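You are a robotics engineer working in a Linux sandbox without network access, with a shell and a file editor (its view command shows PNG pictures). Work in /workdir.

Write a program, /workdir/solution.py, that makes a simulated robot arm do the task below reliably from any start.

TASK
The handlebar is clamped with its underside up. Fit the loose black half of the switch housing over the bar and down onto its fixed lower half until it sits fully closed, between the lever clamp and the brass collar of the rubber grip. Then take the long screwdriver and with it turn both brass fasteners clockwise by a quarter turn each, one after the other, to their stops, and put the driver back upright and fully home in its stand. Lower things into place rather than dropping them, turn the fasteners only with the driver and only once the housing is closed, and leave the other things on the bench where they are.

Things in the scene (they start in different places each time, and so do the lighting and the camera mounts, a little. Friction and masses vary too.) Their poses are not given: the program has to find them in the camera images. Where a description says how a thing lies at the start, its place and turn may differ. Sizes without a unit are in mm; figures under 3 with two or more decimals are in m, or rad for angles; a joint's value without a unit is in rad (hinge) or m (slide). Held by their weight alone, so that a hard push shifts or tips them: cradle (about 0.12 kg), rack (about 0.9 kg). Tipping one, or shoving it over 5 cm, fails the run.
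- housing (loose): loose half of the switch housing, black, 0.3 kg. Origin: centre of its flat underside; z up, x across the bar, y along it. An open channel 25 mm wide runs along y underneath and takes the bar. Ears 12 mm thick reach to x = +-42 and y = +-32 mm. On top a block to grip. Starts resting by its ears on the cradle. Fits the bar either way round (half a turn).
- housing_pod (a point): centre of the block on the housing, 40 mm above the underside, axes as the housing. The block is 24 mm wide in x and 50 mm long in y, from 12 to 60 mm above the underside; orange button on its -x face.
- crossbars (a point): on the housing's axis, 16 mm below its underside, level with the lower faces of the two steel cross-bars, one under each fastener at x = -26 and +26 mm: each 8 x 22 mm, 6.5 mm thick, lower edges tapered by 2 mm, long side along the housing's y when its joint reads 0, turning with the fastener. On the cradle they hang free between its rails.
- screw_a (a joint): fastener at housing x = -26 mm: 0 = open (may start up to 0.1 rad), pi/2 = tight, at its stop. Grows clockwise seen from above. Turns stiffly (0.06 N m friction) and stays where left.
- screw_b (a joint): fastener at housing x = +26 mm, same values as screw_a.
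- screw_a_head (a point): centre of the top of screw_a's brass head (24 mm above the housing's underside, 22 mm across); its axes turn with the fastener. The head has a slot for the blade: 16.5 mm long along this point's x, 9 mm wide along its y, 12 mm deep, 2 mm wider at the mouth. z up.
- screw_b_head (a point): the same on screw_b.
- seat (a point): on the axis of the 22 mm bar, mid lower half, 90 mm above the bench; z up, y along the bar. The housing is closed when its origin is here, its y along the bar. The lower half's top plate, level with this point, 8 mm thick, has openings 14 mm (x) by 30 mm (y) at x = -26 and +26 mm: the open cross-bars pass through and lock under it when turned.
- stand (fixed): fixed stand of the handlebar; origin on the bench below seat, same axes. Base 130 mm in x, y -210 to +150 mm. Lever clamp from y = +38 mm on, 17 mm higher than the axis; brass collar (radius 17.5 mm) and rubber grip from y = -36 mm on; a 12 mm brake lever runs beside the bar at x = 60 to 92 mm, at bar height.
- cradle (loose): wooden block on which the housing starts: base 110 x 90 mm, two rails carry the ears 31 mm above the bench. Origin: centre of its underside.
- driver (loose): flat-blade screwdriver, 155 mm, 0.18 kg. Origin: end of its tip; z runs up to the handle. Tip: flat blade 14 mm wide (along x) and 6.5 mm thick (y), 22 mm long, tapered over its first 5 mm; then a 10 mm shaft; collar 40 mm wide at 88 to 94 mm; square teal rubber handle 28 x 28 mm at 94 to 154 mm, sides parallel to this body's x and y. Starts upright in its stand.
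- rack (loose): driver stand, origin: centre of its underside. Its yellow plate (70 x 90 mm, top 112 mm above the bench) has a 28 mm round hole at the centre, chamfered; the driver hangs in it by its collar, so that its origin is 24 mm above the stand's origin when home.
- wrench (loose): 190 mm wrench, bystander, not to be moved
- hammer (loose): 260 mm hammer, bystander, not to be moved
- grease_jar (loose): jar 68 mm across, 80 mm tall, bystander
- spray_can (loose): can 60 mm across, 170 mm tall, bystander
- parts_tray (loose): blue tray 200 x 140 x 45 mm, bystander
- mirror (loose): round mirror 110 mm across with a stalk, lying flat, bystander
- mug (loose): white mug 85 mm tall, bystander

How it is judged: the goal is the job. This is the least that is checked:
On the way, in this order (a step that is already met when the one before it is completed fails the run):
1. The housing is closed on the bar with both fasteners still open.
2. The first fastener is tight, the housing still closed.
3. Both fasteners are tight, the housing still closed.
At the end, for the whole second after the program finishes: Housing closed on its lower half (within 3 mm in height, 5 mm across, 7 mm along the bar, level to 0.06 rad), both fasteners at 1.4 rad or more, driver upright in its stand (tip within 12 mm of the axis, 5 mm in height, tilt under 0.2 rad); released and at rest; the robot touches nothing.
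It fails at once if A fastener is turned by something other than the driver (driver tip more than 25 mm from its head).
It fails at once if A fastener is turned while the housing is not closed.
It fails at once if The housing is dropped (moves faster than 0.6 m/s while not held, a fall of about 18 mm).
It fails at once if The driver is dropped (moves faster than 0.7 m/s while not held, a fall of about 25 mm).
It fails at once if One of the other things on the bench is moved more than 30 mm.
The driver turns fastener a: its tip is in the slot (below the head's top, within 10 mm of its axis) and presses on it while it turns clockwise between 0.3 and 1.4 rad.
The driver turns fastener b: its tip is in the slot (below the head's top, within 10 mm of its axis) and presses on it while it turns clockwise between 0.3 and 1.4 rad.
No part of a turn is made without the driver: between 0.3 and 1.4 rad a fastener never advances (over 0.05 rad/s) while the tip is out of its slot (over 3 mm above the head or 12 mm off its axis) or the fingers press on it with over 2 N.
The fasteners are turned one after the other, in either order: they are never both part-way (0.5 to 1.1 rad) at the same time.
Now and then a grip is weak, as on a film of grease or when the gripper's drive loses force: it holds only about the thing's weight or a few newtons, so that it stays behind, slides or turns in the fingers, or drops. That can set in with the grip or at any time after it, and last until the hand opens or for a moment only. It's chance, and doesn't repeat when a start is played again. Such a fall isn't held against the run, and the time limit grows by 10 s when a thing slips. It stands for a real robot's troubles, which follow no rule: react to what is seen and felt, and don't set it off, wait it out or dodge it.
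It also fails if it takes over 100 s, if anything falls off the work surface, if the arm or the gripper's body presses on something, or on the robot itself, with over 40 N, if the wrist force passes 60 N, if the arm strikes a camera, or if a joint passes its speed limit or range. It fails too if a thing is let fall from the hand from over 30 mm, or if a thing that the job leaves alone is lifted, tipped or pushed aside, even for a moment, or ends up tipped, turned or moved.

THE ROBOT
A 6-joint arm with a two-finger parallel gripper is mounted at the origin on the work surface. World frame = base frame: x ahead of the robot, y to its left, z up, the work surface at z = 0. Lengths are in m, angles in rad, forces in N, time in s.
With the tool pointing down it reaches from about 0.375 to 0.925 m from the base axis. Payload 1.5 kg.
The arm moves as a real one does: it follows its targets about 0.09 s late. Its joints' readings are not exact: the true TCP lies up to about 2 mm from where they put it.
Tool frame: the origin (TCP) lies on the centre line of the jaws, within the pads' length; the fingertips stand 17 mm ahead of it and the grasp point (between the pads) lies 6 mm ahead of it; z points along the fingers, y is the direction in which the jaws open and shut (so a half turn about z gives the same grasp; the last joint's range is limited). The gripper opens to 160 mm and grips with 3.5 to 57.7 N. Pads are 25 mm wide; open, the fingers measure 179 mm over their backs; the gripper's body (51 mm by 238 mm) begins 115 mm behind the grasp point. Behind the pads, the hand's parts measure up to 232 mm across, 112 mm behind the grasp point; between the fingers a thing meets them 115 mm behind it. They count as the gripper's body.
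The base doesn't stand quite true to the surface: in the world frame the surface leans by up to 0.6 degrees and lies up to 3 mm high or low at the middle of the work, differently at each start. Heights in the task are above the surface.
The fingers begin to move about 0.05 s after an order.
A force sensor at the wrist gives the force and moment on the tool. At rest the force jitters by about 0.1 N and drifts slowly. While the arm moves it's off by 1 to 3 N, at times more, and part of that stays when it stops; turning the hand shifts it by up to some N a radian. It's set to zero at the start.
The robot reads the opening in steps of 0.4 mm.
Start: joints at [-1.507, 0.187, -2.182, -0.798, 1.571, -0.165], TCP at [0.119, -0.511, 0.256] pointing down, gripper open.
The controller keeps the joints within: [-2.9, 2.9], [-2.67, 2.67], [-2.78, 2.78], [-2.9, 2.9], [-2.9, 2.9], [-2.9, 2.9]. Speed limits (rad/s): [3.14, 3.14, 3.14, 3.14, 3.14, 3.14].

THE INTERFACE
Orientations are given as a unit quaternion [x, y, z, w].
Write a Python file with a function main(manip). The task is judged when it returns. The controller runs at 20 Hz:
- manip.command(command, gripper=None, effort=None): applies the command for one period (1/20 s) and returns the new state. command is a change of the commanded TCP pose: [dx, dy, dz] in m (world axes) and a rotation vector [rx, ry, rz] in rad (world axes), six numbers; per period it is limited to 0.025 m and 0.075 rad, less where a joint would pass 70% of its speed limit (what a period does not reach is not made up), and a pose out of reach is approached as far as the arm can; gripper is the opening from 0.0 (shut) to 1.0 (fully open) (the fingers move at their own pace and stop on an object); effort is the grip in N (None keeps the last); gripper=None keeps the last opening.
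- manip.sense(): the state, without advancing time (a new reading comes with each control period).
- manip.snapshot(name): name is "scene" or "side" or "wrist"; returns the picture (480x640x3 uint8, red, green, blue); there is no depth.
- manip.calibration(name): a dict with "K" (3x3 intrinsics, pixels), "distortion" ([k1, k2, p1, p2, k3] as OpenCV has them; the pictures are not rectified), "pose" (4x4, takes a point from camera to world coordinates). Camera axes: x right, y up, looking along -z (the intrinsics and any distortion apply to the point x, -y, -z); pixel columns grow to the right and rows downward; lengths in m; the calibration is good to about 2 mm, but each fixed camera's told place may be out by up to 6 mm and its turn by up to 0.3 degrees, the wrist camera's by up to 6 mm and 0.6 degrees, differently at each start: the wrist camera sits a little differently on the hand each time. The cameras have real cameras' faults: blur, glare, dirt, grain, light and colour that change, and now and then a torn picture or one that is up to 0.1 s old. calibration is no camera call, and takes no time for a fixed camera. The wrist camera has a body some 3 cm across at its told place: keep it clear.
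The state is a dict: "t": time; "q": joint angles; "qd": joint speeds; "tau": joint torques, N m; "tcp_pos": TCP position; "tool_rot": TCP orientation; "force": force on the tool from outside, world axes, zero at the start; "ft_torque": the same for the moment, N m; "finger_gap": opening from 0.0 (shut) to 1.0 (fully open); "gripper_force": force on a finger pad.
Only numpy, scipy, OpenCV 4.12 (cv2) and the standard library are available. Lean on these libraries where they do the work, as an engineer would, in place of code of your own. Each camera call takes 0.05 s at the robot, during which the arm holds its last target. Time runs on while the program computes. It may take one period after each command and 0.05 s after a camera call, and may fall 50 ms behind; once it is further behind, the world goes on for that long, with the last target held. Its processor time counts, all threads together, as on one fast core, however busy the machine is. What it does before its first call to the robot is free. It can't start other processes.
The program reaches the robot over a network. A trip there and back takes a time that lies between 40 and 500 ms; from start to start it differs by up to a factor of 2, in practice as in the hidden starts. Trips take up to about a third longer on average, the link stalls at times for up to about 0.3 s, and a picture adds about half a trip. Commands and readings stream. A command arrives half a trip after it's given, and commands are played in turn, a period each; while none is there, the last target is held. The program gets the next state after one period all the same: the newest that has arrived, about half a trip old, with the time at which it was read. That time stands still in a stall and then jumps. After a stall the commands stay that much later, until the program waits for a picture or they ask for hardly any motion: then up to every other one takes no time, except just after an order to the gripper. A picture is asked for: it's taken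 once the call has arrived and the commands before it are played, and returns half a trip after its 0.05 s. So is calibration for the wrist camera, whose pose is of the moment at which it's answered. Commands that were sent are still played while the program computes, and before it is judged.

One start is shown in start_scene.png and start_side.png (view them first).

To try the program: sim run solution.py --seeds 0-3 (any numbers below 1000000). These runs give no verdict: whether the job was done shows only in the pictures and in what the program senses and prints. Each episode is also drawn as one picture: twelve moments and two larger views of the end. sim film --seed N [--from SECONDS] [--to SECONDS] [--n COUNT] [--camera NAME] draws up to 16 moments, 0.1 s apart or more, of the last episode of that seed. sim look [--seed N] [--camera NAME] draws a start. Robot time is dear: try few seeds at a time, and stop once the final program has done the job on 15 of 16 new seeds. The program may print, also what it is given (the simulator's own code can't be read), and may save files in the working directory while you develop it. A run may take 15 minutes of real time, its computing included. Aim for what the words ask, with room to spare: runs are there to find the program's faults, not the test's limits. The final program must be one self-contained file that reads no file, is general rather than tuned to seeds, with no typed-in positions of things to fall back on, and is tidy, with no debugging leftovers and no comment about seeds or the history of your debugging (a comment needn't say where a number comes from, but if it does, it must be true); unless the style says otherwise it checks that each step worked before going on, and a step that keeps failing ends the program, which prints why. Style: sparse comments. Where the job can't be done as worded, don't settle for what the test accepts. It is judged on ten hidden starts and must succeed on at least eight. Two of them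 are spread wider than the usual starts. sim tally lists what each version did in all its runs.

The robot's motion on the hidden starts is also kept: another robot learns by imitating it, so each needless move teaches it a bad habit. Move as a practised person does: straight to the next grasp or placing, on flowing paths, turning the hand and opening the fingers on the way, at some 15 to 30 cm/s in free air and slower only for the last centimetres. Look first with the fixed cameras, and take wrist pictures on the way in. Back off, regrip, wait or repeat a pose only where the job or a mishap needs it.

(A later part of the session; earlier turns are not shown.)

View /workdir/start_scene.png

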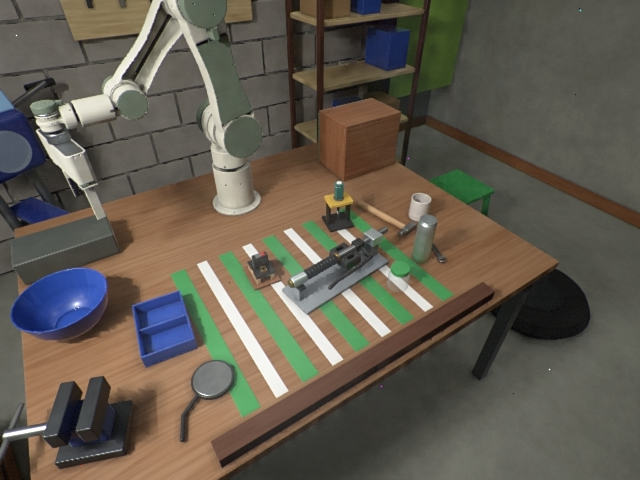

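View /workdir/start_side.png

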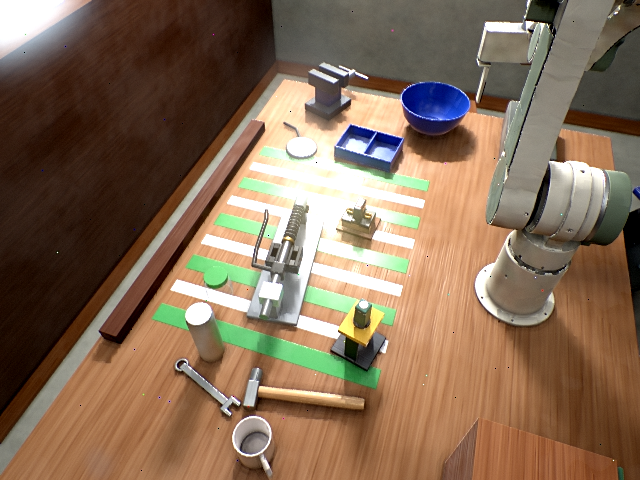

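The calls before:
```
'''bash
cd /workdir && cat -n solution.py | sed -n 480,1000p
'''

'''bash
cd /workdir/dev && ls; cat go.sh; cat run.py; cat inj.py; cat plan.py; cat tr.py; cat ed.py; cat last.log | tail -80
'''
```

```text
   480	            if self.gap > gap - 2 * MM:
   481	                return
   482	            self.step(self.goal)
   483	
   484	    def fixed_views(self):
   485	        views = []
   486	        for name in ("scene", "side"):
   487	            picture, cal = self.manip.snapshot(name), self.manip.calibration(name)
   488	            views.append(View(cv2.undistort(picture, cal["K"], cal["distortion"]), cal["K"],
   489	                              cal["pose"] * [1, -1, -1, 1]))
   490	        return views
   491	
   492	    def look(self):
   493	        before = to_goal(self.pose, self.goal[5])
   494	        picture = self.manip.snapshot("wrist")
   495	        self.state = self.manip.sense()
   496	        self.seen_from = to_pose(0.4 * before + 0.6 * to_goal(self.pose, self.goal[5]))  # the arm still creeps a little
   497	        return View(picture, self.K, self.seen_from @ self.camera, [(hand_model(self.gap, True), self.seen_from)])
   498	
   499	    def calibrate(self):
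   500	        """Find how the wrist camera sits on the hand from the fingers in its picture."""
   501	        shifts = np.mgrid[-8:9, -8:9, -8:9:2].reshape(3, -1).T * MM
   502	        poses = np.tile(np.eye(4), (len(shifts), 1, 1))
   503	        poses[:, :3, 3] = shifts
   504	        for _ in range(3):
   505	            view, fingers = View(self.manip.snapshot("wrist"), self.K, self.told), hand_model(self.gap, False)
   506	            start = [*shifts[view.agreement(fingers, poses, 1.5).argmax()], 0, 0, 0]
   507	            hand, share = view.refine(fingers, np.eye(4), [4 * MM] * 3 + [0.005] * 3,
   508	                                      reaches=(6, 4, 3, 2, 2), start=start)
   509	            note("cal", share, (np.linalg.inv(hand) @ self.told - self.told)[:3, 3])
   510	            if share > 0.6:
   511	                self.camera = np.linalg.inv(hand) @ self.told
   512	                return
   513	        raise GiveUp("the fingers are not to be made out in the wrist picture")
   514	
   515	    def lower(self, point, place, free, tare):
   516	        """Lower a tool point onto place by feel, giving way sideways; no contact is due above the height free.
   517	
   518	        Returns the height over place at which it stopped."""
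   519	        aim, speed, touched, heights, pressed = np.zeros(2), 0.0, False, [], 0
   520	        for _ in range(160):
   521	            if not self.fresh:
   522	                self.step(self.goal)
   523	                continue
   524	            offset = apply(self.pose, point) - place
   525	            force, height = self.state["force"] - tare, offset[2]
   526	            side = np.linalg.norm(force[:2])
   527	            if height > free and np.linalg.norm(force) < 3:
   528	                tare = tare + 0.3 * force
   529	            goal = self.goal.copy()
   530	            if side > 1.5 and height < free:
   531	                goal[:2] += force[:2] * min(0.04 * MM * (1 - 1.5 / side), 0.3 * MM / side)
   532	                aim = offset[:2]
   533	            elif force[2] < 1.5 and height > 2 * MM:
   534	                goal[:2] += 0.08 * np.clip(aim - offset[:2], -2 * MM, 2 * MM)
   535	            if force[2] > 3.5 and not touched:
   536	                touched, speed, goal[2] = True, 0.0, max(goal[2], self.pose[2, 3] - 0.6 * MM)
   537	            elif touched and force[2] > 1.5:
   538	                speed = 0.0
   539	                goal[2] -= np.clip(0.02 * MM * (6 - force[2]), -0.6 * MM, 0.1 * MM)
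   540	            else:
   541	                speed = min(speed + 0.004, np.interp(height, [2 * MM, 8 * MM], [0.007, 0.022]))
   542	                goal[2] = max(goal[2] - speed * DT, self.pose[2, 3] - 5 * MM)
   543	            heights.append(height)
   544	            pressed = pressed + 1 if force[2] > 3 else 0
   545	            note("  lower", offset / MM, force, (goal[2] - self.pose[2, 3]) / MM, level=2)
   546	            patience = 2 if height < 3.5 * MM else 16
   547	            if pressed >= patience and np.ptp(heights[-patience:]) < 0.3 * MM:
   548	                break
   549	            if height < -7 * MM or np.linalg.norm(aim) > 6 * MM:
   550	                break
   551	            self.step(goal)
   552	        self.tare = tare
   553	        return height
   554	
   555	    def twist(self, point, due):
   556	        """Turn clockwise about the upright through a tool point until a stop is felt, then ease off.
   557	
   558	        Returns the angle at which the stop was felt, or None."""
   559	        def turn_to(angle):
   560	            self.step(to_goal(frame(axis, -angle) @ frame(-arm, rot=rot), self.goal[5]))
   561	
   562	        rot, yaw = to_pose(self.goal)[:3, :3], self.goal[5]
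   563	        arm = rot @ point
   564	        axis, rest = self.goal[:3] + arm, self.state["ft_torque"][2]
   565	        sent, rate, stop = 0.0, 0.0, None
   566	        while stop is None and sent < due + 0.45:
   567	            if self.fresh:
   568	                force, torque = self.state["force"] - self.tare, self.state["ft_torque"][2] - rest
   569	                turned = yaw - to_goal(self.pose, self.goal[5])[5]
   570	                note("  twist", sent, turned, force, torque, self.gap / MM, level=2)
   571	                if torque > STOP_TORQUE:
   572	                    stop = turned
   573	                    break
   574	                axis += 0.025 * MM * np.clip(force - np.clip(force, [-2.5, -2.5, 3], [2.5, 2.5, 7]), -8, 8)
   575	                rate = min(rate + 0.3, 1.35, max(0.45, 4 * (due - sent)))
   576	                sent += rate * DT
   577	            turn_to(sent)
   578	        for share in (0.2, 0.5, 0.8, 1.0):
   579	            turn_to(sent + share * (turned - 0.28 - sent))
   580	        return stop
   581	
   582	
   583	def note(*args, level=1):
   584	    pass
   585	
   586	
   587	# The job
   588	
   589	CLEAR = 0.186  # a height that clears the tallest things on the bench
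   590	FINGERTIPS = 0.017
   591	HOUSING_GRIP, DRIVER_GRIP = 0.043, 0.118  # tool height over each thing's origin
   592	HEAD_TOP, SLOT_DEPTH, DRIVER_DROP, DRIVER_LENGTH = 0.024, 0.012, 0.088, 0.155
   593	PLAY = 0.38  # turn that the blade's backlash and the grip's give take up before a stop is felt
   594	TIGHT = 1.46
   595	
   596	
   597	class Job:
   598	    def __init__(self, manip):
   599	        self.robot = Robot(manip)
   600	        self.robot.calibrate()
   601	        views = self.robot.fixed_views()
   602	        self.seat = find_on_bench(views, STAND, 0.090, turns(0.06), lambda places: True)
   603	        self.rack = find_on_bench(views, RACK, 0.112, turns(0.2, np.pi), self.off_stand)
   604	        self.housing = find_on_bench(views, CRADLED, 0.031, turns(0.2), self.off_fixtures)
   605	        self.driver = frame(self.home)
   606	        self.grip = None  # pose of the held thing in the tool frame
   607	        self.flip = 0.0  # the housing's half turn against that pose, if any
   608	        self.along = None  # evidence that the blade's width lies along the tool's x rather than its y
   609	        self.turn = {1: 0.05, -1: 0.05}  # of the fasteners further from and nearer to the robot
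   610	        self.astray = None  # where to look for a thing that is not where it should be
   611	
   612	    @property
   613	    def home(self):
   614	        return self.rack[:3, 3] - DRIVER_DROP * UP
   615	
   616	    def off_stand(self, places):
   617	        own = (places - self.seat[:2, 3]) @ self.seat[:2, :2]
   618	        return (np.abs(own - [0, -0.03]) > [0.09, 0.205]).any(-1)
   619	
   620	    def off_fixtures(self, places):
   621	        return self.off_stand(places) & (np.linalg.norm(places - self.rack[:2, 3], axis=-1) > 0.085)
   622	
   623	    def run(self):
   624	        self.persist("close the housing", self.close_housing)
   625	        self.persist("turn the fasteners", self.turn_fasteners)
   626	        self.persist("put the driver back", self.stow_driver)
   627	
   628	    def persist(self, what, step, tries=5):
   629	        for _ in range(tries):
   630	            try:
   631	                step()
   632	                self.astray = None
   633	                return
   634	            except Mishap as mishap:
   635	                print(f"trouble while trying to {what}: {mishap}")
   636	                if self.robot.held_gap is None:
   637	                    self.astray = self.robot.goal[:3].copy()
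   638	        raise GiveUp(f"could not {what} in {tries} tries")
   639	
   640	    def sight(self, what, measure, enough):
   641	        """Take wrist pictures until measure finds enough of its model's edges in one."""
   642	        for _ in range(3):
   643	            pose, share = measure(self.robot.look())
   644	            note(what, pose, share)
   645	            if share > enough:
   646	                return pose
   647	        raise Mishap(f"{what} is not to be seen where it should be")
   648	
   649	    def look_down_on(self, place, height, yaw, gap):
   650	        """Stop short of place, with the tool at height, so that the wrist camera looks straight down on it."""
   651	        goal = upright(apply(frame([*place[:2], height], yaw), [-0.045, 0, 0]), yaw)
   652	        goal[:2] *= max(1, INNER_REACH / np.linalg.norm(goal[:2]))
   653	        self.robot.travel(goal, max(height, CLEAR + FINGERTIPS + 0.02), gap)
   654	        self.robot.rebase()
   655	
   656	    def look_around(self, what, tone, size, height):
   657	        """Find a stray thing by its colour: from above where it was last, else with the fixed cameras."""
   658	        robot, near = self.robot, np.r_[self.astray[:2], 0.06]
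   659	        goal = upright([*near[:2], max(height, robot.goal[2])], wrap(robot.goal[5], np.pi))
   660	        robot.travel(goal, goal[2], 0.12)
   661	        place, strength = spot([robot.look()], tone, near, 0.2, size)
   662	        note("spot", place, strength)
   663	        if strength < 0.15:
   664	            place, strength = spot(robot.fixed_views(), tone, np.array([0.58, 0, 0.06]), (0.32, 0.5), size)
   665	            note("spot", place, strength)
   666	        if strength < 0.1:
   667	            raise Mishap(f"{what} is nowhere to be seen")
   668	        return place
   669	
   670	    def take(self, thing, height, clear, width, effort):
   671	        """Grasp across the thing's y, at height over its origin, coming in along its z from clear above that."""
   672	        robot = self.robot
   673	        goal = to_goal(thing @ frame(height * UP, rot=DOWN), robot.goal[5])
   674	        above = np.r_[apply(thing, (height + clear) * UP), goal[3:]]
   675	        if tilt(thing) < 0.04:
   676	            goal[3:5] = above[3:5] = 0
   677	        robot.glide((above, 0.16), (goal, 0.12 if self.astray is None else 0.05), gap=width + 0.03)
   678	        robot.settle()
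   679	        try:
   680	            robot.grasp(width, effort)
   681	        except Mishap:
   682	            robot.release(width + 0.03)
   683	            raise
   684	        grip = np.linalg.inv(robot.pose) @ thing
   685	        self.grip = frame([grip[0, 3], 0, grip[2, 3]], rot=DOWN)
   686	
   687	    def in_hand(self, view, model, pivot, flip=0.0):
   688	        """Measure how the thing sits between the pads, where it can slide and swing; False if it is not seen."""
   689	        tool, pivot = self.robot.seen_from, pivot * UP
   690	        guess = tool @ self.grip @ frame(yaw=flip)
   691	        doubt = 1 if self.astray is None else 3
   692	        fit, share = view.refine(model, guess, [0.6 * MM * doubt, 0.4 * MM, MM * doubt, 0.002, 0.006 * doubt, 0.004], pivot)
   693	        note("in hand", np.linalg.inv(tool) @ fit, share)
   694	        if share < 0.55:
   695	            x, z, swing = np.mgrid[-9:10:1.5, -36:13:2, -0.42:0.43:0.03].reshape(3, -1)
   696	            moves = np.tile(np.eye(4), (len(x), 1, 1))
   697	            moves[:, :3, :3] = Rotation.from_rotvec(np.outer(swing, [0, 1, 0])).as_matrix()
   698	            moves[:, :3, 3] = np.c_[x, 0 * x, z] * MM + pivot - moves[:, :3, :3] @ pivot
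   699	            fits = [view.refine(model, guess @ moves[k], [3 * MM, 0.4 * MM, 4 * MM, 0.002, 0.05, 0.004], pivot)
   700	                    for k in np.argsort(-view.agreement(model, guess @ moves, 1.5))[:4]]
   701	            slid = max(fits, key=lambda other: other[1])
   702	            note("slid?", np.linalg.inv(tool) @ slid[0], slid[1])
   703	            if slid[1] > share + 0.2:
   704	                fit, share = slid
   705	        if share < 0.35:
   706	            return False
   707	        view.screens.append((model, fit))
   708	        self.grip = np.linalg.inv(tool) @ fit @ frame(yaw=-flip)
   709	        return True
   710	
   711	    def holding(self, place, yaw):
   712	        """The tool goal that holds the thing upright at place; a slight tilt in the hand is left alone."""
   713	        goal = to_goal(frame(place, yaw) @ np.linalg.inv(self.grip), yaw)
   714	        if np.linalg.norm(goal[3:5]) < 0.025:
   715	            goal[3:5] = 0
   716	            goal[:3] = place - to_pose(goal)[:3, :3] @ self.grip[:3, 3]
   717	        return goal
   718	
   719	    # The housing
   720	
   721	    def pick_housing(self):
   722	        def level(view):
   723	            guess, _ = search([view], HOUSING, self.housing[:3, 3], 0.035, 1.5 * MM, turns(0.08))
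   724	            return view.refine(HOUSING, guess, standing(5 * MM, 3 * MM))
   725	
   726	        def askew(view):
   727	            leans = [[0, 0, 0]] + [[a * np.cos(b), a * np.sin(b), 0] for a in (0.3, 0.6) for b in turns(np.pi / 4)]
   728	            hits = [search([view], HOUSING, np.r_[place[:2], z], 0.05, 2 * MM, turns(0.15), rest=rest)
   729	                    for z in (0.025, 0.095) for rest in Rotation.from_rotvec(leans).as_matrix()]
   730	            hits.sort(key=lambda hit: -hit[1])
   731	            return fit_askew(view, HOUSING, [pose for pose, _ in hits[:5]], 0.03 * UP)
   732	
   733	        if self.astray is None:
   734	            self.look_down_on(self.housing[:3, 3], 0.155, wrap(heading(self.housing), np.pi), 0.080)
   735	            self.housing = self.sight("the housing", level, 0.6)
   736	        else:
   737	            place = self.look_around("the housing", RED, 0.014, CLEAR + 0.06)
   738	            self.look_down_on(place, CLEAR + FINGERTIPS, self.robot.goal[5], None)
   739	            self.housing = self.sight("the housing", askew, 0.5)
   740	        self.flip = wrap(heading(self.housing), np.pi) - heading(self.housing)
   741	        self.take(self.housing @ frame(yaw=self.flip), HOUSING_GRIP, 0.035, 0.050, 35)
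   742	
   743	    def close_housing(self):
   744	        def measure_seat(view):
   745	            if not self.in_hand(view, HOUSING, 0.045, self.flip):
   746	                return self.seat, 0.0
   747	            guess, _ = search([view], SEAT, self.seat[:3, 3], 0.025, MM, turns(0.025, 0.3, heading(self.seat)))
   748	            return view.refine(SEAT, guess, standing(5 * MM, 3 * MM))
   749	
   750	        robot = self.robot
   751	        if robot.held_gap is None:
   752	            self.pick_housing()
   753	        yaw = wrap(heading(self.seat), np.pi)
   754	        vantage = self.holding(apply(frame([*self.seat[:2, 3], CLEAR + 0.016], yaw), [-0.075, 0, 0]), yaw)
   755	        robot.travel(vantage, vantage[2])
   756	        self.seat = self.sight("the lower half", measure_seat, 0.55)
   757	        goal, tare = self.holding(self.seat[:3, 3], wrap(heading(self.seat), np.pi)), robot.state["force"]
   758	        robot.glide((raised(goal, 0.05), 0.2), (raised(goal, 0.025), 0.07), ease=0.4)
   759	        height = robot.lower(self.grip[:3, 3], self.seat[:3, 3], 0.019, tare)
   760	        note("lowered", height / MM)
   761	        if height > 4 * MM and self.in_hand(robot.look(), HOUSING, 0.045, self.flip):
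   762	            height = apply(robot.pose, self.grip[:3, 3])[2] - self.seat[2, 3]
   763	        if height > 4 * MM:
   764	            raise Mishap(f"the housing stopped {height / MM:.0f} mm short of closed")
   765	        self.seat[2, 3] += height if abs(height) < 2.5 * MM else 0
   766	        self.housing = robot.pose @ self.grip @ frame(yaw=self.flip)
   767	        robot.release(0.070)
   768	        if not any(self.looks_closed(robot.look(), 3) for _ in range(2)):
   769	            raise Mishap("the housing does not look closed")
   770	
   771	    def looks_closed(self, view, slack):
   772	        guess, _ = search([view], HOUSING, self.seat[:3, 3], 8 * MM, MM, turns(0.03, 0.18, heading(self.housing)))
   773	        fit, share = view.refine(HOUSING, guess, [2 * MM, 2 * MM, 0.5 * MM * slack, 0.003 * slack, 0.003 * slack, 0.03])
   774	        offset = np.linalg.inv(self.seat) @ fit
   775	        note("closed", offset, share)
   776	        x, y, z = offset[:3, 3]
   777	        if share < 0.5 or abs(x) > 4.5 * MM or abs(y) > 7 * MM or z > 3 * MM or tilt(offset) > 0.05:
   778	            return False
   779	        self.housing = frame([*fit[:2, 3], self.seat[2, 3]], heading(fit))
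   780	        return True
   781	
   782	    # The driver
   783	
   784	    def slot_floor(self, side):
   785	        return apply(frame(self.housing[:3, 3], wrap(heading(self.housing), np.pi)), [0.026 * side, 0, HEAD_TOP - SLOT_DEPTH])
   786	
   787	    def over_slot(self, side):
   788	        """The yaw that lines the blade up with a slot and leaves the wrist room for the turn."""
   789	        floor = self.slot_floor(side)
   790	        least = np.arctan2(floor[1], floor[0]) - 0.75
   791	        across = self.along is not None and self.along < 0
   792	        return least + (heading(self.housing) - self.turn[side] - across * np.pi / 2 - least) % np.pi
   793	
   794	    def racked_driver(self, view):
   795	        guess, _ = search([view], PLATE, self.rack[:3, 3], 0.035, 1.5 * MM, turns(0.06, np.pi))
   796	        rack, share = view.refine(PLATE, guess, standing(5 * MM, 3 * MM))
   797	        note("rack", rack, share)
   798	        if share < 0.75:
   799	            return rack, 0.0
   800	        self.rack = rack
   801	        guess, _ = search([view], DRIVER, self.home, 0.011, MM, turns(0.06, np.pi / 2))
   802	        return view.refine(DRIVER, guess, standing(3 * MM, 0.7 * MM), 0.12 * UP)
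   803	
   804	    def slotted_driver(self, view):
   805	        """A driver left standing in a slot leans from there towards its cap."""
   806	        guesses = []
   807	        for side in (1, -1):
   808	            floor = self.slot_floor(side)
   809	            top, _ = search([view], CAP, floor, 0.06, MM, turns(0.1, np.pi / 2))
   810	            axis = top[:3, 3] + DRIVER_LENGTH * UP - floor
   811	            lean = Rotation.from_rotvec(np.cross(UP, axis / np.linalg.norm(axis)))
   812	            guesses.append(frame(floor, rot=lean.as_matrix() @ top[:3, :3]))
   813	        fits = [view.refine(DRIVER, guess, [MM, MM, MM, 0.05, 0.05, 0.1], reaches=(8, 5, 3, 2, 2)) for guess in guesses]
   814	        return max(fits, key=lambda fit: fit[1])
   815	
   816	    def find_driver(self):
   817	        if self.astray is not None:
   818	            over_slots = self.slot_floor(1)[2] + DRIVER_LENGTH + FINGERTIPS + 0.035
   819	            place = self.look_around("the driver", TEAL, 0.028, over_slots)
   820	            if np.linalg.norm(place[:2] - self.housing[:2, 3]) < np.linalg.norm(place[:2] - self.home[:2]):
   821	                self.look_down_on(self.housing[:3, 3], over_slots, 0.0, None)
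   822	                self.driver = self.sight("the driver", self.slotted_driver, 0.45)
   823	                return
   824	        self.look_down_on(self.home, 0.232, 0.0, 0.066)
   825	        self.driver = self.sight("the driver", self.racked_driver, 0.45)
   826	
   827	    def take_driver(self):
   828	        yaw = heading(self.driver)
   829	        self.along = None
   830	        self.take(self.driver @ frame(yaw=wrap(yaw, np.pi / 2) - yaw), DRIVER_GRIP, 0.062, 0.028, 45)
   831	
   832	    def read_blade(self, view):
   833	        """The square handle hides which way the blade lies, but the blade's end shows past the collar."""
   834	        driver = self.robot.seen_from @ self.grip
   835	        poses = [driver @ frame([x * MM, y * MM, 0]) for x in (-1, -0.5, 0, 0.5, 1) for y in (-0.5, 0, 0.5)]
   836	        along, across = (view.agreement(blade, poses, 0.7).max() for blade in BLADES)
   837	        note("blade", along, across)
   838	        self.along = along - across + 0.05
   839	
   840	    def read_slot(self, view, side):
   841	        angles = np.arange(-0.04, 1.66, 0.02)
   842	        top = self.slot_floor(side) + SLOT_DEPTH * UP
   843	        view.screens.append((BLOCK, self.housing))
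   844	        match = view.agreement(HEAD, [frame(top, heading(self.housing) - a) for a in angles])
   845	        note("slot", side, angles[match.argmax()], match.max(), match[:8].max(), match[-10:].max())
   846	        if match.max() > 0.45:
   847	            self.turn[side] = angles[match.argmax()]
   848	
   849	    def inspect(self, sides):
   850	        """Measure the driver in the hand, the housing, and the turn of the fasteners on sides."""
   851	        for _ in range(3):
   852	            view = self.robot.look()
   853	            if self.in_hand(view, DRIVER, 0.125) and self.looks_closed(view, 1):
   854	                if self.along is None:
   855	                    self.read_blade(view)
   856	                for side in sides:
   857	                    self.read_slot(view, side)
   858	                return
   859	        raise Mishap("driver and closed housing are not to be seen where they should be")
   860	
   861	    def turn_fasteners(self):
   862	        robot = self.robot
   863	        if robot.held_gap is None:
   864	            self.find_driver()
   865	            self.take_driver()
   866	        yaw = self.over_slot(1)
   867	        vantage = self.holding(apply(frame([*self.housing[:2, 3], CLEAR], yaw), [-0.06, 0, 0]), yaw)
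   868	        robot.travel(vantage, vantage[2])
   869	        self.inspect((1, -1))
   870	        last = None
   871	        for side in (1, -1):
   872	            if self.turn[side] > TIGHT:
   873	                continue
   874	            goal = self.holding(self.slot_floor(side), self.over_slot(side))
   875	            over_block, hover = raised(goal, 0.062), raised(goal, 0.030)
   876	            approach = [(over_block, 0.2), (hover, 0.12)]
   877	            if last is not None:
   878	                swing = [0, 0, 0, 0, 0, 0.3 * (goal[5] - robot.goal[5])]
   879	                robot.glide((raised(robot.goal, 0.016), 0.08), (raised(robot.goal, 0.062) + swing, 0.15),
   880	                            (over_block - swing, 0.15), (hover, 0.12), ease=0.35)
   881	                robot.settle()
   882	                self.inspect((last,))
   883	                approach = []
   884	            self.turn_fastener(side, approach)
   885	            last = side
   886	        if min(self.turn.values()) < TIGHT:
   887	            raise Mishap("a fastener does not look tight")
   888	
   889	    def turn_fastener(self, side, approach):
   890	        robot = self.robot
   891	        floor, tare = self.slot_floor(side), robot.state["force"]
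   892	        robot.glide(*approach, (raised(self.holding(floor, self.over_slot(side)), 0.019), 0.06), ease=0.35)
   893	        height = robot.lower(self.grip[:3, 3], floor, 0.015, tare)
   894	        note("lowered", height / MM)
   895	        if height > 4.3 * MM:
   896	            self.along -= np.copysign(0.45, self.along)
   897	            raise Mishap(f"the blade stopped {height / MM:.0f} mm short of the slot's floor")
   898	        due = np.pi / 2 - self.turn[side] + PLAY
   899	        turned = robot.twist(self.grip[:3, 3], due)
   900	        note("turned", turned, due)
   901	        if not robot.firm:
   902	            robot.release(0.06)
   903	            raise Mishap("the grip has gone weak")
   904	        if turned is None or turned < due - 0.12:
   905	            self.along = None
   906	            raise Mishap("the fastener's stop was not felt where it should be")
   907	        self.turn[side] = np.pi / 2
   908	
   909	    def stow_driver(self):
   910	        def measure_rack(view):
   911	            if not self.in_hand(view, DRIVER, 0.125):
   912	                return self.rack, 0.0
   913	            return view.refine(PLATE, self.rack, standing(3 * MM, MM), reaches=(8, 5, 3, 2))
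   914	
   915	        robot = self.robot
   916	        if robot.held_gap is None:
   917	            self.find_driver()
   918	            if np.linalg.norm(self.driver[:3, 3] - self.home) < 0.011:
   919	                return
   920	            self.take_driver()
   921	        yaw = robot.goal[5]
   922	        above = self.holding(self.rack[:3, 3] + 0.03 * UP, yaw)
   923	        robot.travel(above, self.holding(CLEAR * UP, yaw)[2])
   924	        self.rack = self.sight("the driver's stand", measure_rack, 0.7)
   925	        goal, tare = self.holding(self.home, yaw), robot.state["force"]
   926	        robot.glide((raised(goal, DRIVER_DROP + 0.012), 0.08), (raised(goal, 0.025), 0.15), (raised(goal, 0.009), 0.06),
   927	                    ease=0.35)
   928	        height = robot.lower(self.grip[:3, 3], self.home, 0.004, tare)
   929	        note("lowered", height / MM)
   930	        if height > 4.3 * MM:
   931	            raise Mishap(f"the driver stopped {height / MM:.0f} mm short of home")
   932	        robot.release(0.056)
   933	        robot.glide((raised(robot.goal, 0.08), 0.2))
   934	        robot.settle()
   935	        self.driver = self.sight("the stowed driver", self.racked_driver, 0.45)
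   936	
   937	
   938	def main(manip):
   939	    cv2.setNumThreads(1)
   940	    try:
   941	        Job(manip).run()
   942	        print("done: housing closed, both fasteners tight, driver home")
   943	    except GiveUp as reason:
   944	        print(f"giving up: {reason}")
```

```text
all.log
ba.pkl
ba.py
ba2.pkl
common.py
ed.py
exp2.py
explore.py
fault.json
fing.pkl
fing.py
fing2.pkl
fing2.py
go.sh
grab.log
grab.py
inj.py
last.log
m1.py
m2.py
m3.py
m4.py
m5.py
m6.py
m7.py
m8.py
meas.py
motion.py
ortho.py
plan.py
probe.py
rec.py
ren.py
replay.py
run.py
slips.py
t1.py
t2.py
t3.py
t4.py
t5.py
t6.py
t7.py
t8.py
t9.py
tr.py
vision.py
#!/bin/bash
cd /workdir; sim run ${2:-dev/run.py} --seeds $1 > dev/last.log 2>&1
python3 - <<'P'
import re,os
t=open('/workdir/dev/last.log').read()
for blk in re.split(r'(?m)^(?=seed \d+:)',t):
    m=re.match(r'seed (\d+):.*?KEY (\d+)',blk,re.S)
    if m and os.path.exists(f'/workdir/data/run_{m[2]}.pkl'): os.rename(f'/workdir/data/run_{m[2]}.pkl',f'/workdir/data/r{m[1]}.pkl')
P
cat dev/last.log >> dev/all.log; cat dev/last.log
import sys; sys.path[:0]=['/workdir','/workdir/dev']; sys.dont_write_bytecode=True
import numpy as np, solution as S, traceback
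from rec import Rec
from scipy.spatial.transform import Rotation
np.set_printoptions(precision=2,suppress=True,linewidth=150)
def fmt(a):
    if isinstance(a,np.ndarray) and a.shape==(4,4): return '%s %s'%((a[:3,3]*1e3).round(1),np.array2string(Rotation.from_matrix(a[:3,:3]).as_euler('zyx'),precision=3))
    if isinstance(a,(float,np.floating)): return '%.3f'%a
    return str(a)
def main(m):
    m=Rec(m)
    def note(*a,level=1):
        m.notes.append((m.sense()['t'],len(m.log),len(m.pics),level,a))
    S.note=note; S.print=lambda *a: note('!!',*a)
    try: S.main(m)
    except Exception: traceback.print_exc(file=sys.stdout)
    finally:
        for t,_,_,l,a in m.notes:
            if l==1: print('%5.1f'%t,*map(fmt,a))
        m.dump()
"""dev: run with a fault put in from outside; /workdir/dev/fault.txt holds python for FAULT"""
import sys; sys.path[:0]=['/workdir','/workdir/dev']; sys.dont_write_bytecode=True
import numpy as np, solution as S, traceback, json
from rec import Rec
from run import fmt
class Inj(Rec):
    def __init__(s,m,plan): super().__init__(m); s.plan=plan; s.n=None; s.left=0; s.eff=None; s.weak=False
    def command(s,c,gripper=None,effort=None):
        if effort: s.eff=effort
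        p=s.plan
        if s.n is None and sum(n[4][0]==p['after'] for n in s.notes)>=p.get('nth',1): s.n=0
        if s.n is not None and (p['after'] not in('the housing','the driver') or s.n>0 or s.m.sense()['gripper_force']>10):
            s.n+=1
            if s.n==p['delay']:
                s.notes.append((s.m.sense()['t'],len(s.log),len(s.pics),1,('INJECT',p['kind'])))
                if p['kind']=='open': gripper=s.m.sense()['finger_gap']+p.get('by',0.004)/0.16; s.left=p['len']
                if p['kind']=='weak': effort=3.5; s.weak=True
            elif s.left:
                s.left-=1
                if not s.left: gripper=0.0
        return super().command(c,gripper,effort)
def main(m):
    key=str(int(abs(m.calibration('scene')['pose'][0,3]*1e6))); plan=json.load(open('/workdir/dev/fault.json'))[key]; print(plan)
    m=Inj(m,plan)
    def note(*a,level=1): m.notes.append((m.sense()['t'],len(m.log),len(m.pics),level,a))
    S.note=note; S.print=lambda *a: note('!!',*a)
    if plan.get('across'):
        def td(self):
            self.along=None; y=S.heading(self.driver); self.take(self.driver@S.frame(yaw=S.wrap(y,np.pi/2)-y-np.sign(S.wrap(y,np.pi/2))*np.pi/2),S.DRIVER_GRIP,0.062,0.028,45)
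        S.Job.take_driver=td
    if plan.get('tries'): S.Job.persist.__defaults__=(plan['tries'],)
    try: S.main(m)
    except Exception: traceback.print_exc(file=sys.stdout)
    finally:
        for t,_,_,l,a in m.notes:
            if l==1: print('%5.1f'%t,*map(fmt,a))
        m.dump()
import sys,json,pickle
P=eval(sys.argv[1]); out={}
for s,p in P.items():
    d=pickle.load(open(f'/workdir/data/start_{s}.pkl','rb')); out[str(int(abs(d['scene'][0]['pose'][0,3]*1e6)))]=p
json.dump(out,open('/workdir/dev/fault.json','w')); print(','.join(map(str,P)))
import sys,pickle,numpy as np
np.set_printoptions(precision=2,suppress=True,linewidth=150)
d=pickle.load(open(f'/workdir/data/r{sys.argv[1]}.pkl','rb')); a,b=map(float,sys.argv[2:4])
if len(sys.argv)>4:
    for c,g,e,s,p in d['log']:
        if a<=s['t']<=b: print('%.2f'%s['t'],g,(s['tcp_pos']*1e3).round(1),s['force'],s['ft_torque'],'%.1f %.1f'%(s['finger_gap']*160,s['gripper_force']))
else:
  for t,i,_,l,x in d['notes']:
    if a<=t<=b: print('%.2f'%t,*[('%.3f'%v if isinstance(v,float) else v) for v in x if not(isinstance(v,np.ndarray) and v.ndim==2)])
class Ed:
    def __init__(e,p='/workdir/solution.py'): e.p=p; e.s=open(p).read()
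    def rep(e,a,b):
        assert e.s.count(a)==1,(e.s.count(a),a); e.s=e.s.replace(a,b)
    def span(e,a,b,new):
        assert e.s.count(a)==1,(e.s.count(a),a); i=e.s.index(a); j=e.s.index(b,i+1); e.s=e.s[:i]+new+e.s[j:]
    def save(e): open(e.p,'w').write(e.s)
     26.2 slot -1 0.000 0.799 0.799 0.190
     28.8 lowered -0.363
     31.1 turned 1.943 1.891
     33.4 in hand [  2.9   0.5 118.1] [ 0.    -0.018 -3.141] 0.788
     33.4 closed [-0.5  1.2  0.2] [ 0.003 -0.     0.   ] 0.746
     33.4 slot 1 1.580 0.800 0.234 0.800
     35.5 lowered -0.829
     37.7 turned 2.050 1.951
     40.1 in hand [  2.3   0.4 118.3] [ 0.    -0.014 -3.141] 0.765
     40.1 the driver's stand [495.1 167.7 110.5] [-0.039 -0.     0.   ] 0.955
     42.4 lowered -0.458
     44.2 rack [494.9 167.3 111.6] [-0.037  0.     0.   ] 1.000
     44.2 the stowed driver [497.6 168.9  23.5] [-0.462 -0.001  0.002] 0.854
     44.2 !! done: housing closed, both fasteners tight, driver home
    KEY 1338436
seed 20: ran (57.15 s, 2.02 s of it while the program computed)
  peaks (forces smoothed over 0.04 s; joint_speed as a share of its limit): {'wrist_N': 52.36, 'joint_speed': 0.51}
  printed:
    {'after': 'turned', 'kind': 'open', 'delay': 1, 'len': 12}
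      0.4 cal 1.000 [ 0. -0.  0.]
      3.8 the housing [ 369.4 -261.9   31.6] [ 0.54  -0.001 -0.002] 0.811
      8.8 in hand [-0.6 -0.2 43.1] [ 0.    -0.005  3.141] 0.683
      8.8 the lower half [668.7 -80.5  90.9] [-0.17 -0.    0.  ] 0.939
     11.6 lowered 0.897
     12.2 closed [ 0.1 -0.1 -2.5] [ 0.013 -0.004  0.001] 0.827
     14.8 rack [465.3 176.6 110.6] [ 0.165  0.    -0.   ] 0.981
     14.8 the driver [465.1 176.8  22.7] [ 0.142 -0.002  0.001] 0.833
     19.5 in hand [  1.6  -0.1 116. ] [-0.    -0.005  3.142] 0.837
     19.5 closed [ 1.3  0.5 -0. ] [ 0.009 -0.001  0.   ] 0.961
     19.5 blade 0.604 -0.230
     19.5 slot 1 0.080 0.832 0.832 0.164
     19.5 slot -1 0.020 0.791 0.791 0.158
     21.8 lowered 1.723
     24.2 turned 1.924 1.871
     24.2 INJECT open
     26.2 !! trouble while trying to turn the fasteners: the hand or its load bumped into something
     28.8 in hand [  1.7   0.  115.9] [-0.    -0.005 -3.142] 0.131
     29.0 slid? [-44.6   0.1 146. ] [-0.     0.289 -3.141] 0.474
     29.0 closed [-0.8  1.1 -0. ] [ 0.001 -0.001 -0.   ] 0.816
     29.0 slot 1 1.560 0.805 0.250 0.805
     29.0 slot -1 0.040 0.796 0.796 0.183
     33.5 lowered -7.042
     36.8 turned None 1.911
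     36.8 !! trouble while trying to turn the fasteners: the fastener's stop was not felt where it should be
     41.0 in hand [-44.6   0.2 146. ] [ 0.     0.289 -3.141] 0.308
     41.2 slid? [-82.7   0.2 157.4] [ 0.     0.513 -3.141] 0.568
     41.2 closed [-0.4  0.9 -0. ] [ 0.  0. -0.] 0.530
     41.2 blade 0.000 0.000
     41.2 slot 1 1.620 0.183 0.001 0.183
     41.2 slot -1 0.020 0.237 0.237 0.180
     45.5 lowered -7.359
     48.5 turned None 1.911
     48.5 !! trouble while trying to turn the fasteners: the fastener's stop was not felt where it should be
     53.0 in hand [-82.6   0.2 157.4] [ 0.     0.513 -3.141] 0.370
     53.2 slid? [-62.2   0.1 192.8] [-0.     0.291 -3.141] 0.390
     53.2 closed [-2.   2.9 -0. ] [-0.081  0.     0.   ] 0.302
     53.4 in hand [-82.5   0.2 157.5] [ 0.     0.513 -3.141] 0.420
     53.6 slid? [-62.7   0.1 195. ] [ 0.     0.29  -3.141] 0.392
     53.6 closed [-1.9  3.2 -0. ] [-0.081  0.     0.   ] 0.306
     53.8 in hand [-82.5   0.2 157.5] [ 0.     0.513 -3.141] 0.407
     54.0 slid? [-62.3   0.1 194.2] [ 0.     0.288 -3.141] 0.383
     54.0 closed [-0.3  0.9  0. ] [-0.012  0.    -0.   ] 0.450
     54.0 !! trouble while trying to turn the fasteners: driver and closed housing are not to be seen where they should be
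     54.8 in hand [-82.6   0.2 157.5] [ 0.001  0.513 -3.141] 0.432
     54.9 slid? [-60.4   0.3 186.4] [ 0.     0.293 -3.141] 0.384
     54.9 closed [-1.8  3.8 -0. ] [-0.078  0.     0.   ] 0.337
     55.1 in hand [-82.6   0.2 157.5] [ 0.001  0.513 -3.141] 0.432
     55.3 slid? [-60.3   0.3 185.8] [ 0.     0.293 -3.141] 0.398
     55.3 closed [-1.8  3.8 -0. ] [-0.078  0.     0.   ] 0.337
     55.5 in hand [-82.6   0.2 157.5] [ 0.001  0.513 -3.141] 0.420
     55.7 slid? [-60.3   0.3 186.2] [ 0.001  0.293 -3.141] 0.393
     55.7 closed [-1.7  3.8 -0. ] [-0.078  0.     0.   ] 0.337
     55.7 !! trouble while trying to turn the fasteners: driver and closed housing are not to be seen where they should be
     55.7 !! giving up: could not turn the fasteners in 5 tries
    KEY 1305746
seed 11 drawn, picture: /workdir/pics/film_48_11.png
seed 18 drawn, picture: /workdir/pics/film_48_18.png
seed 19 drawn, picture: /workdir/pics/film_48_19.png
seed 20 drawn, picture: /workdir/pics/film_48_20.png
4 run
```

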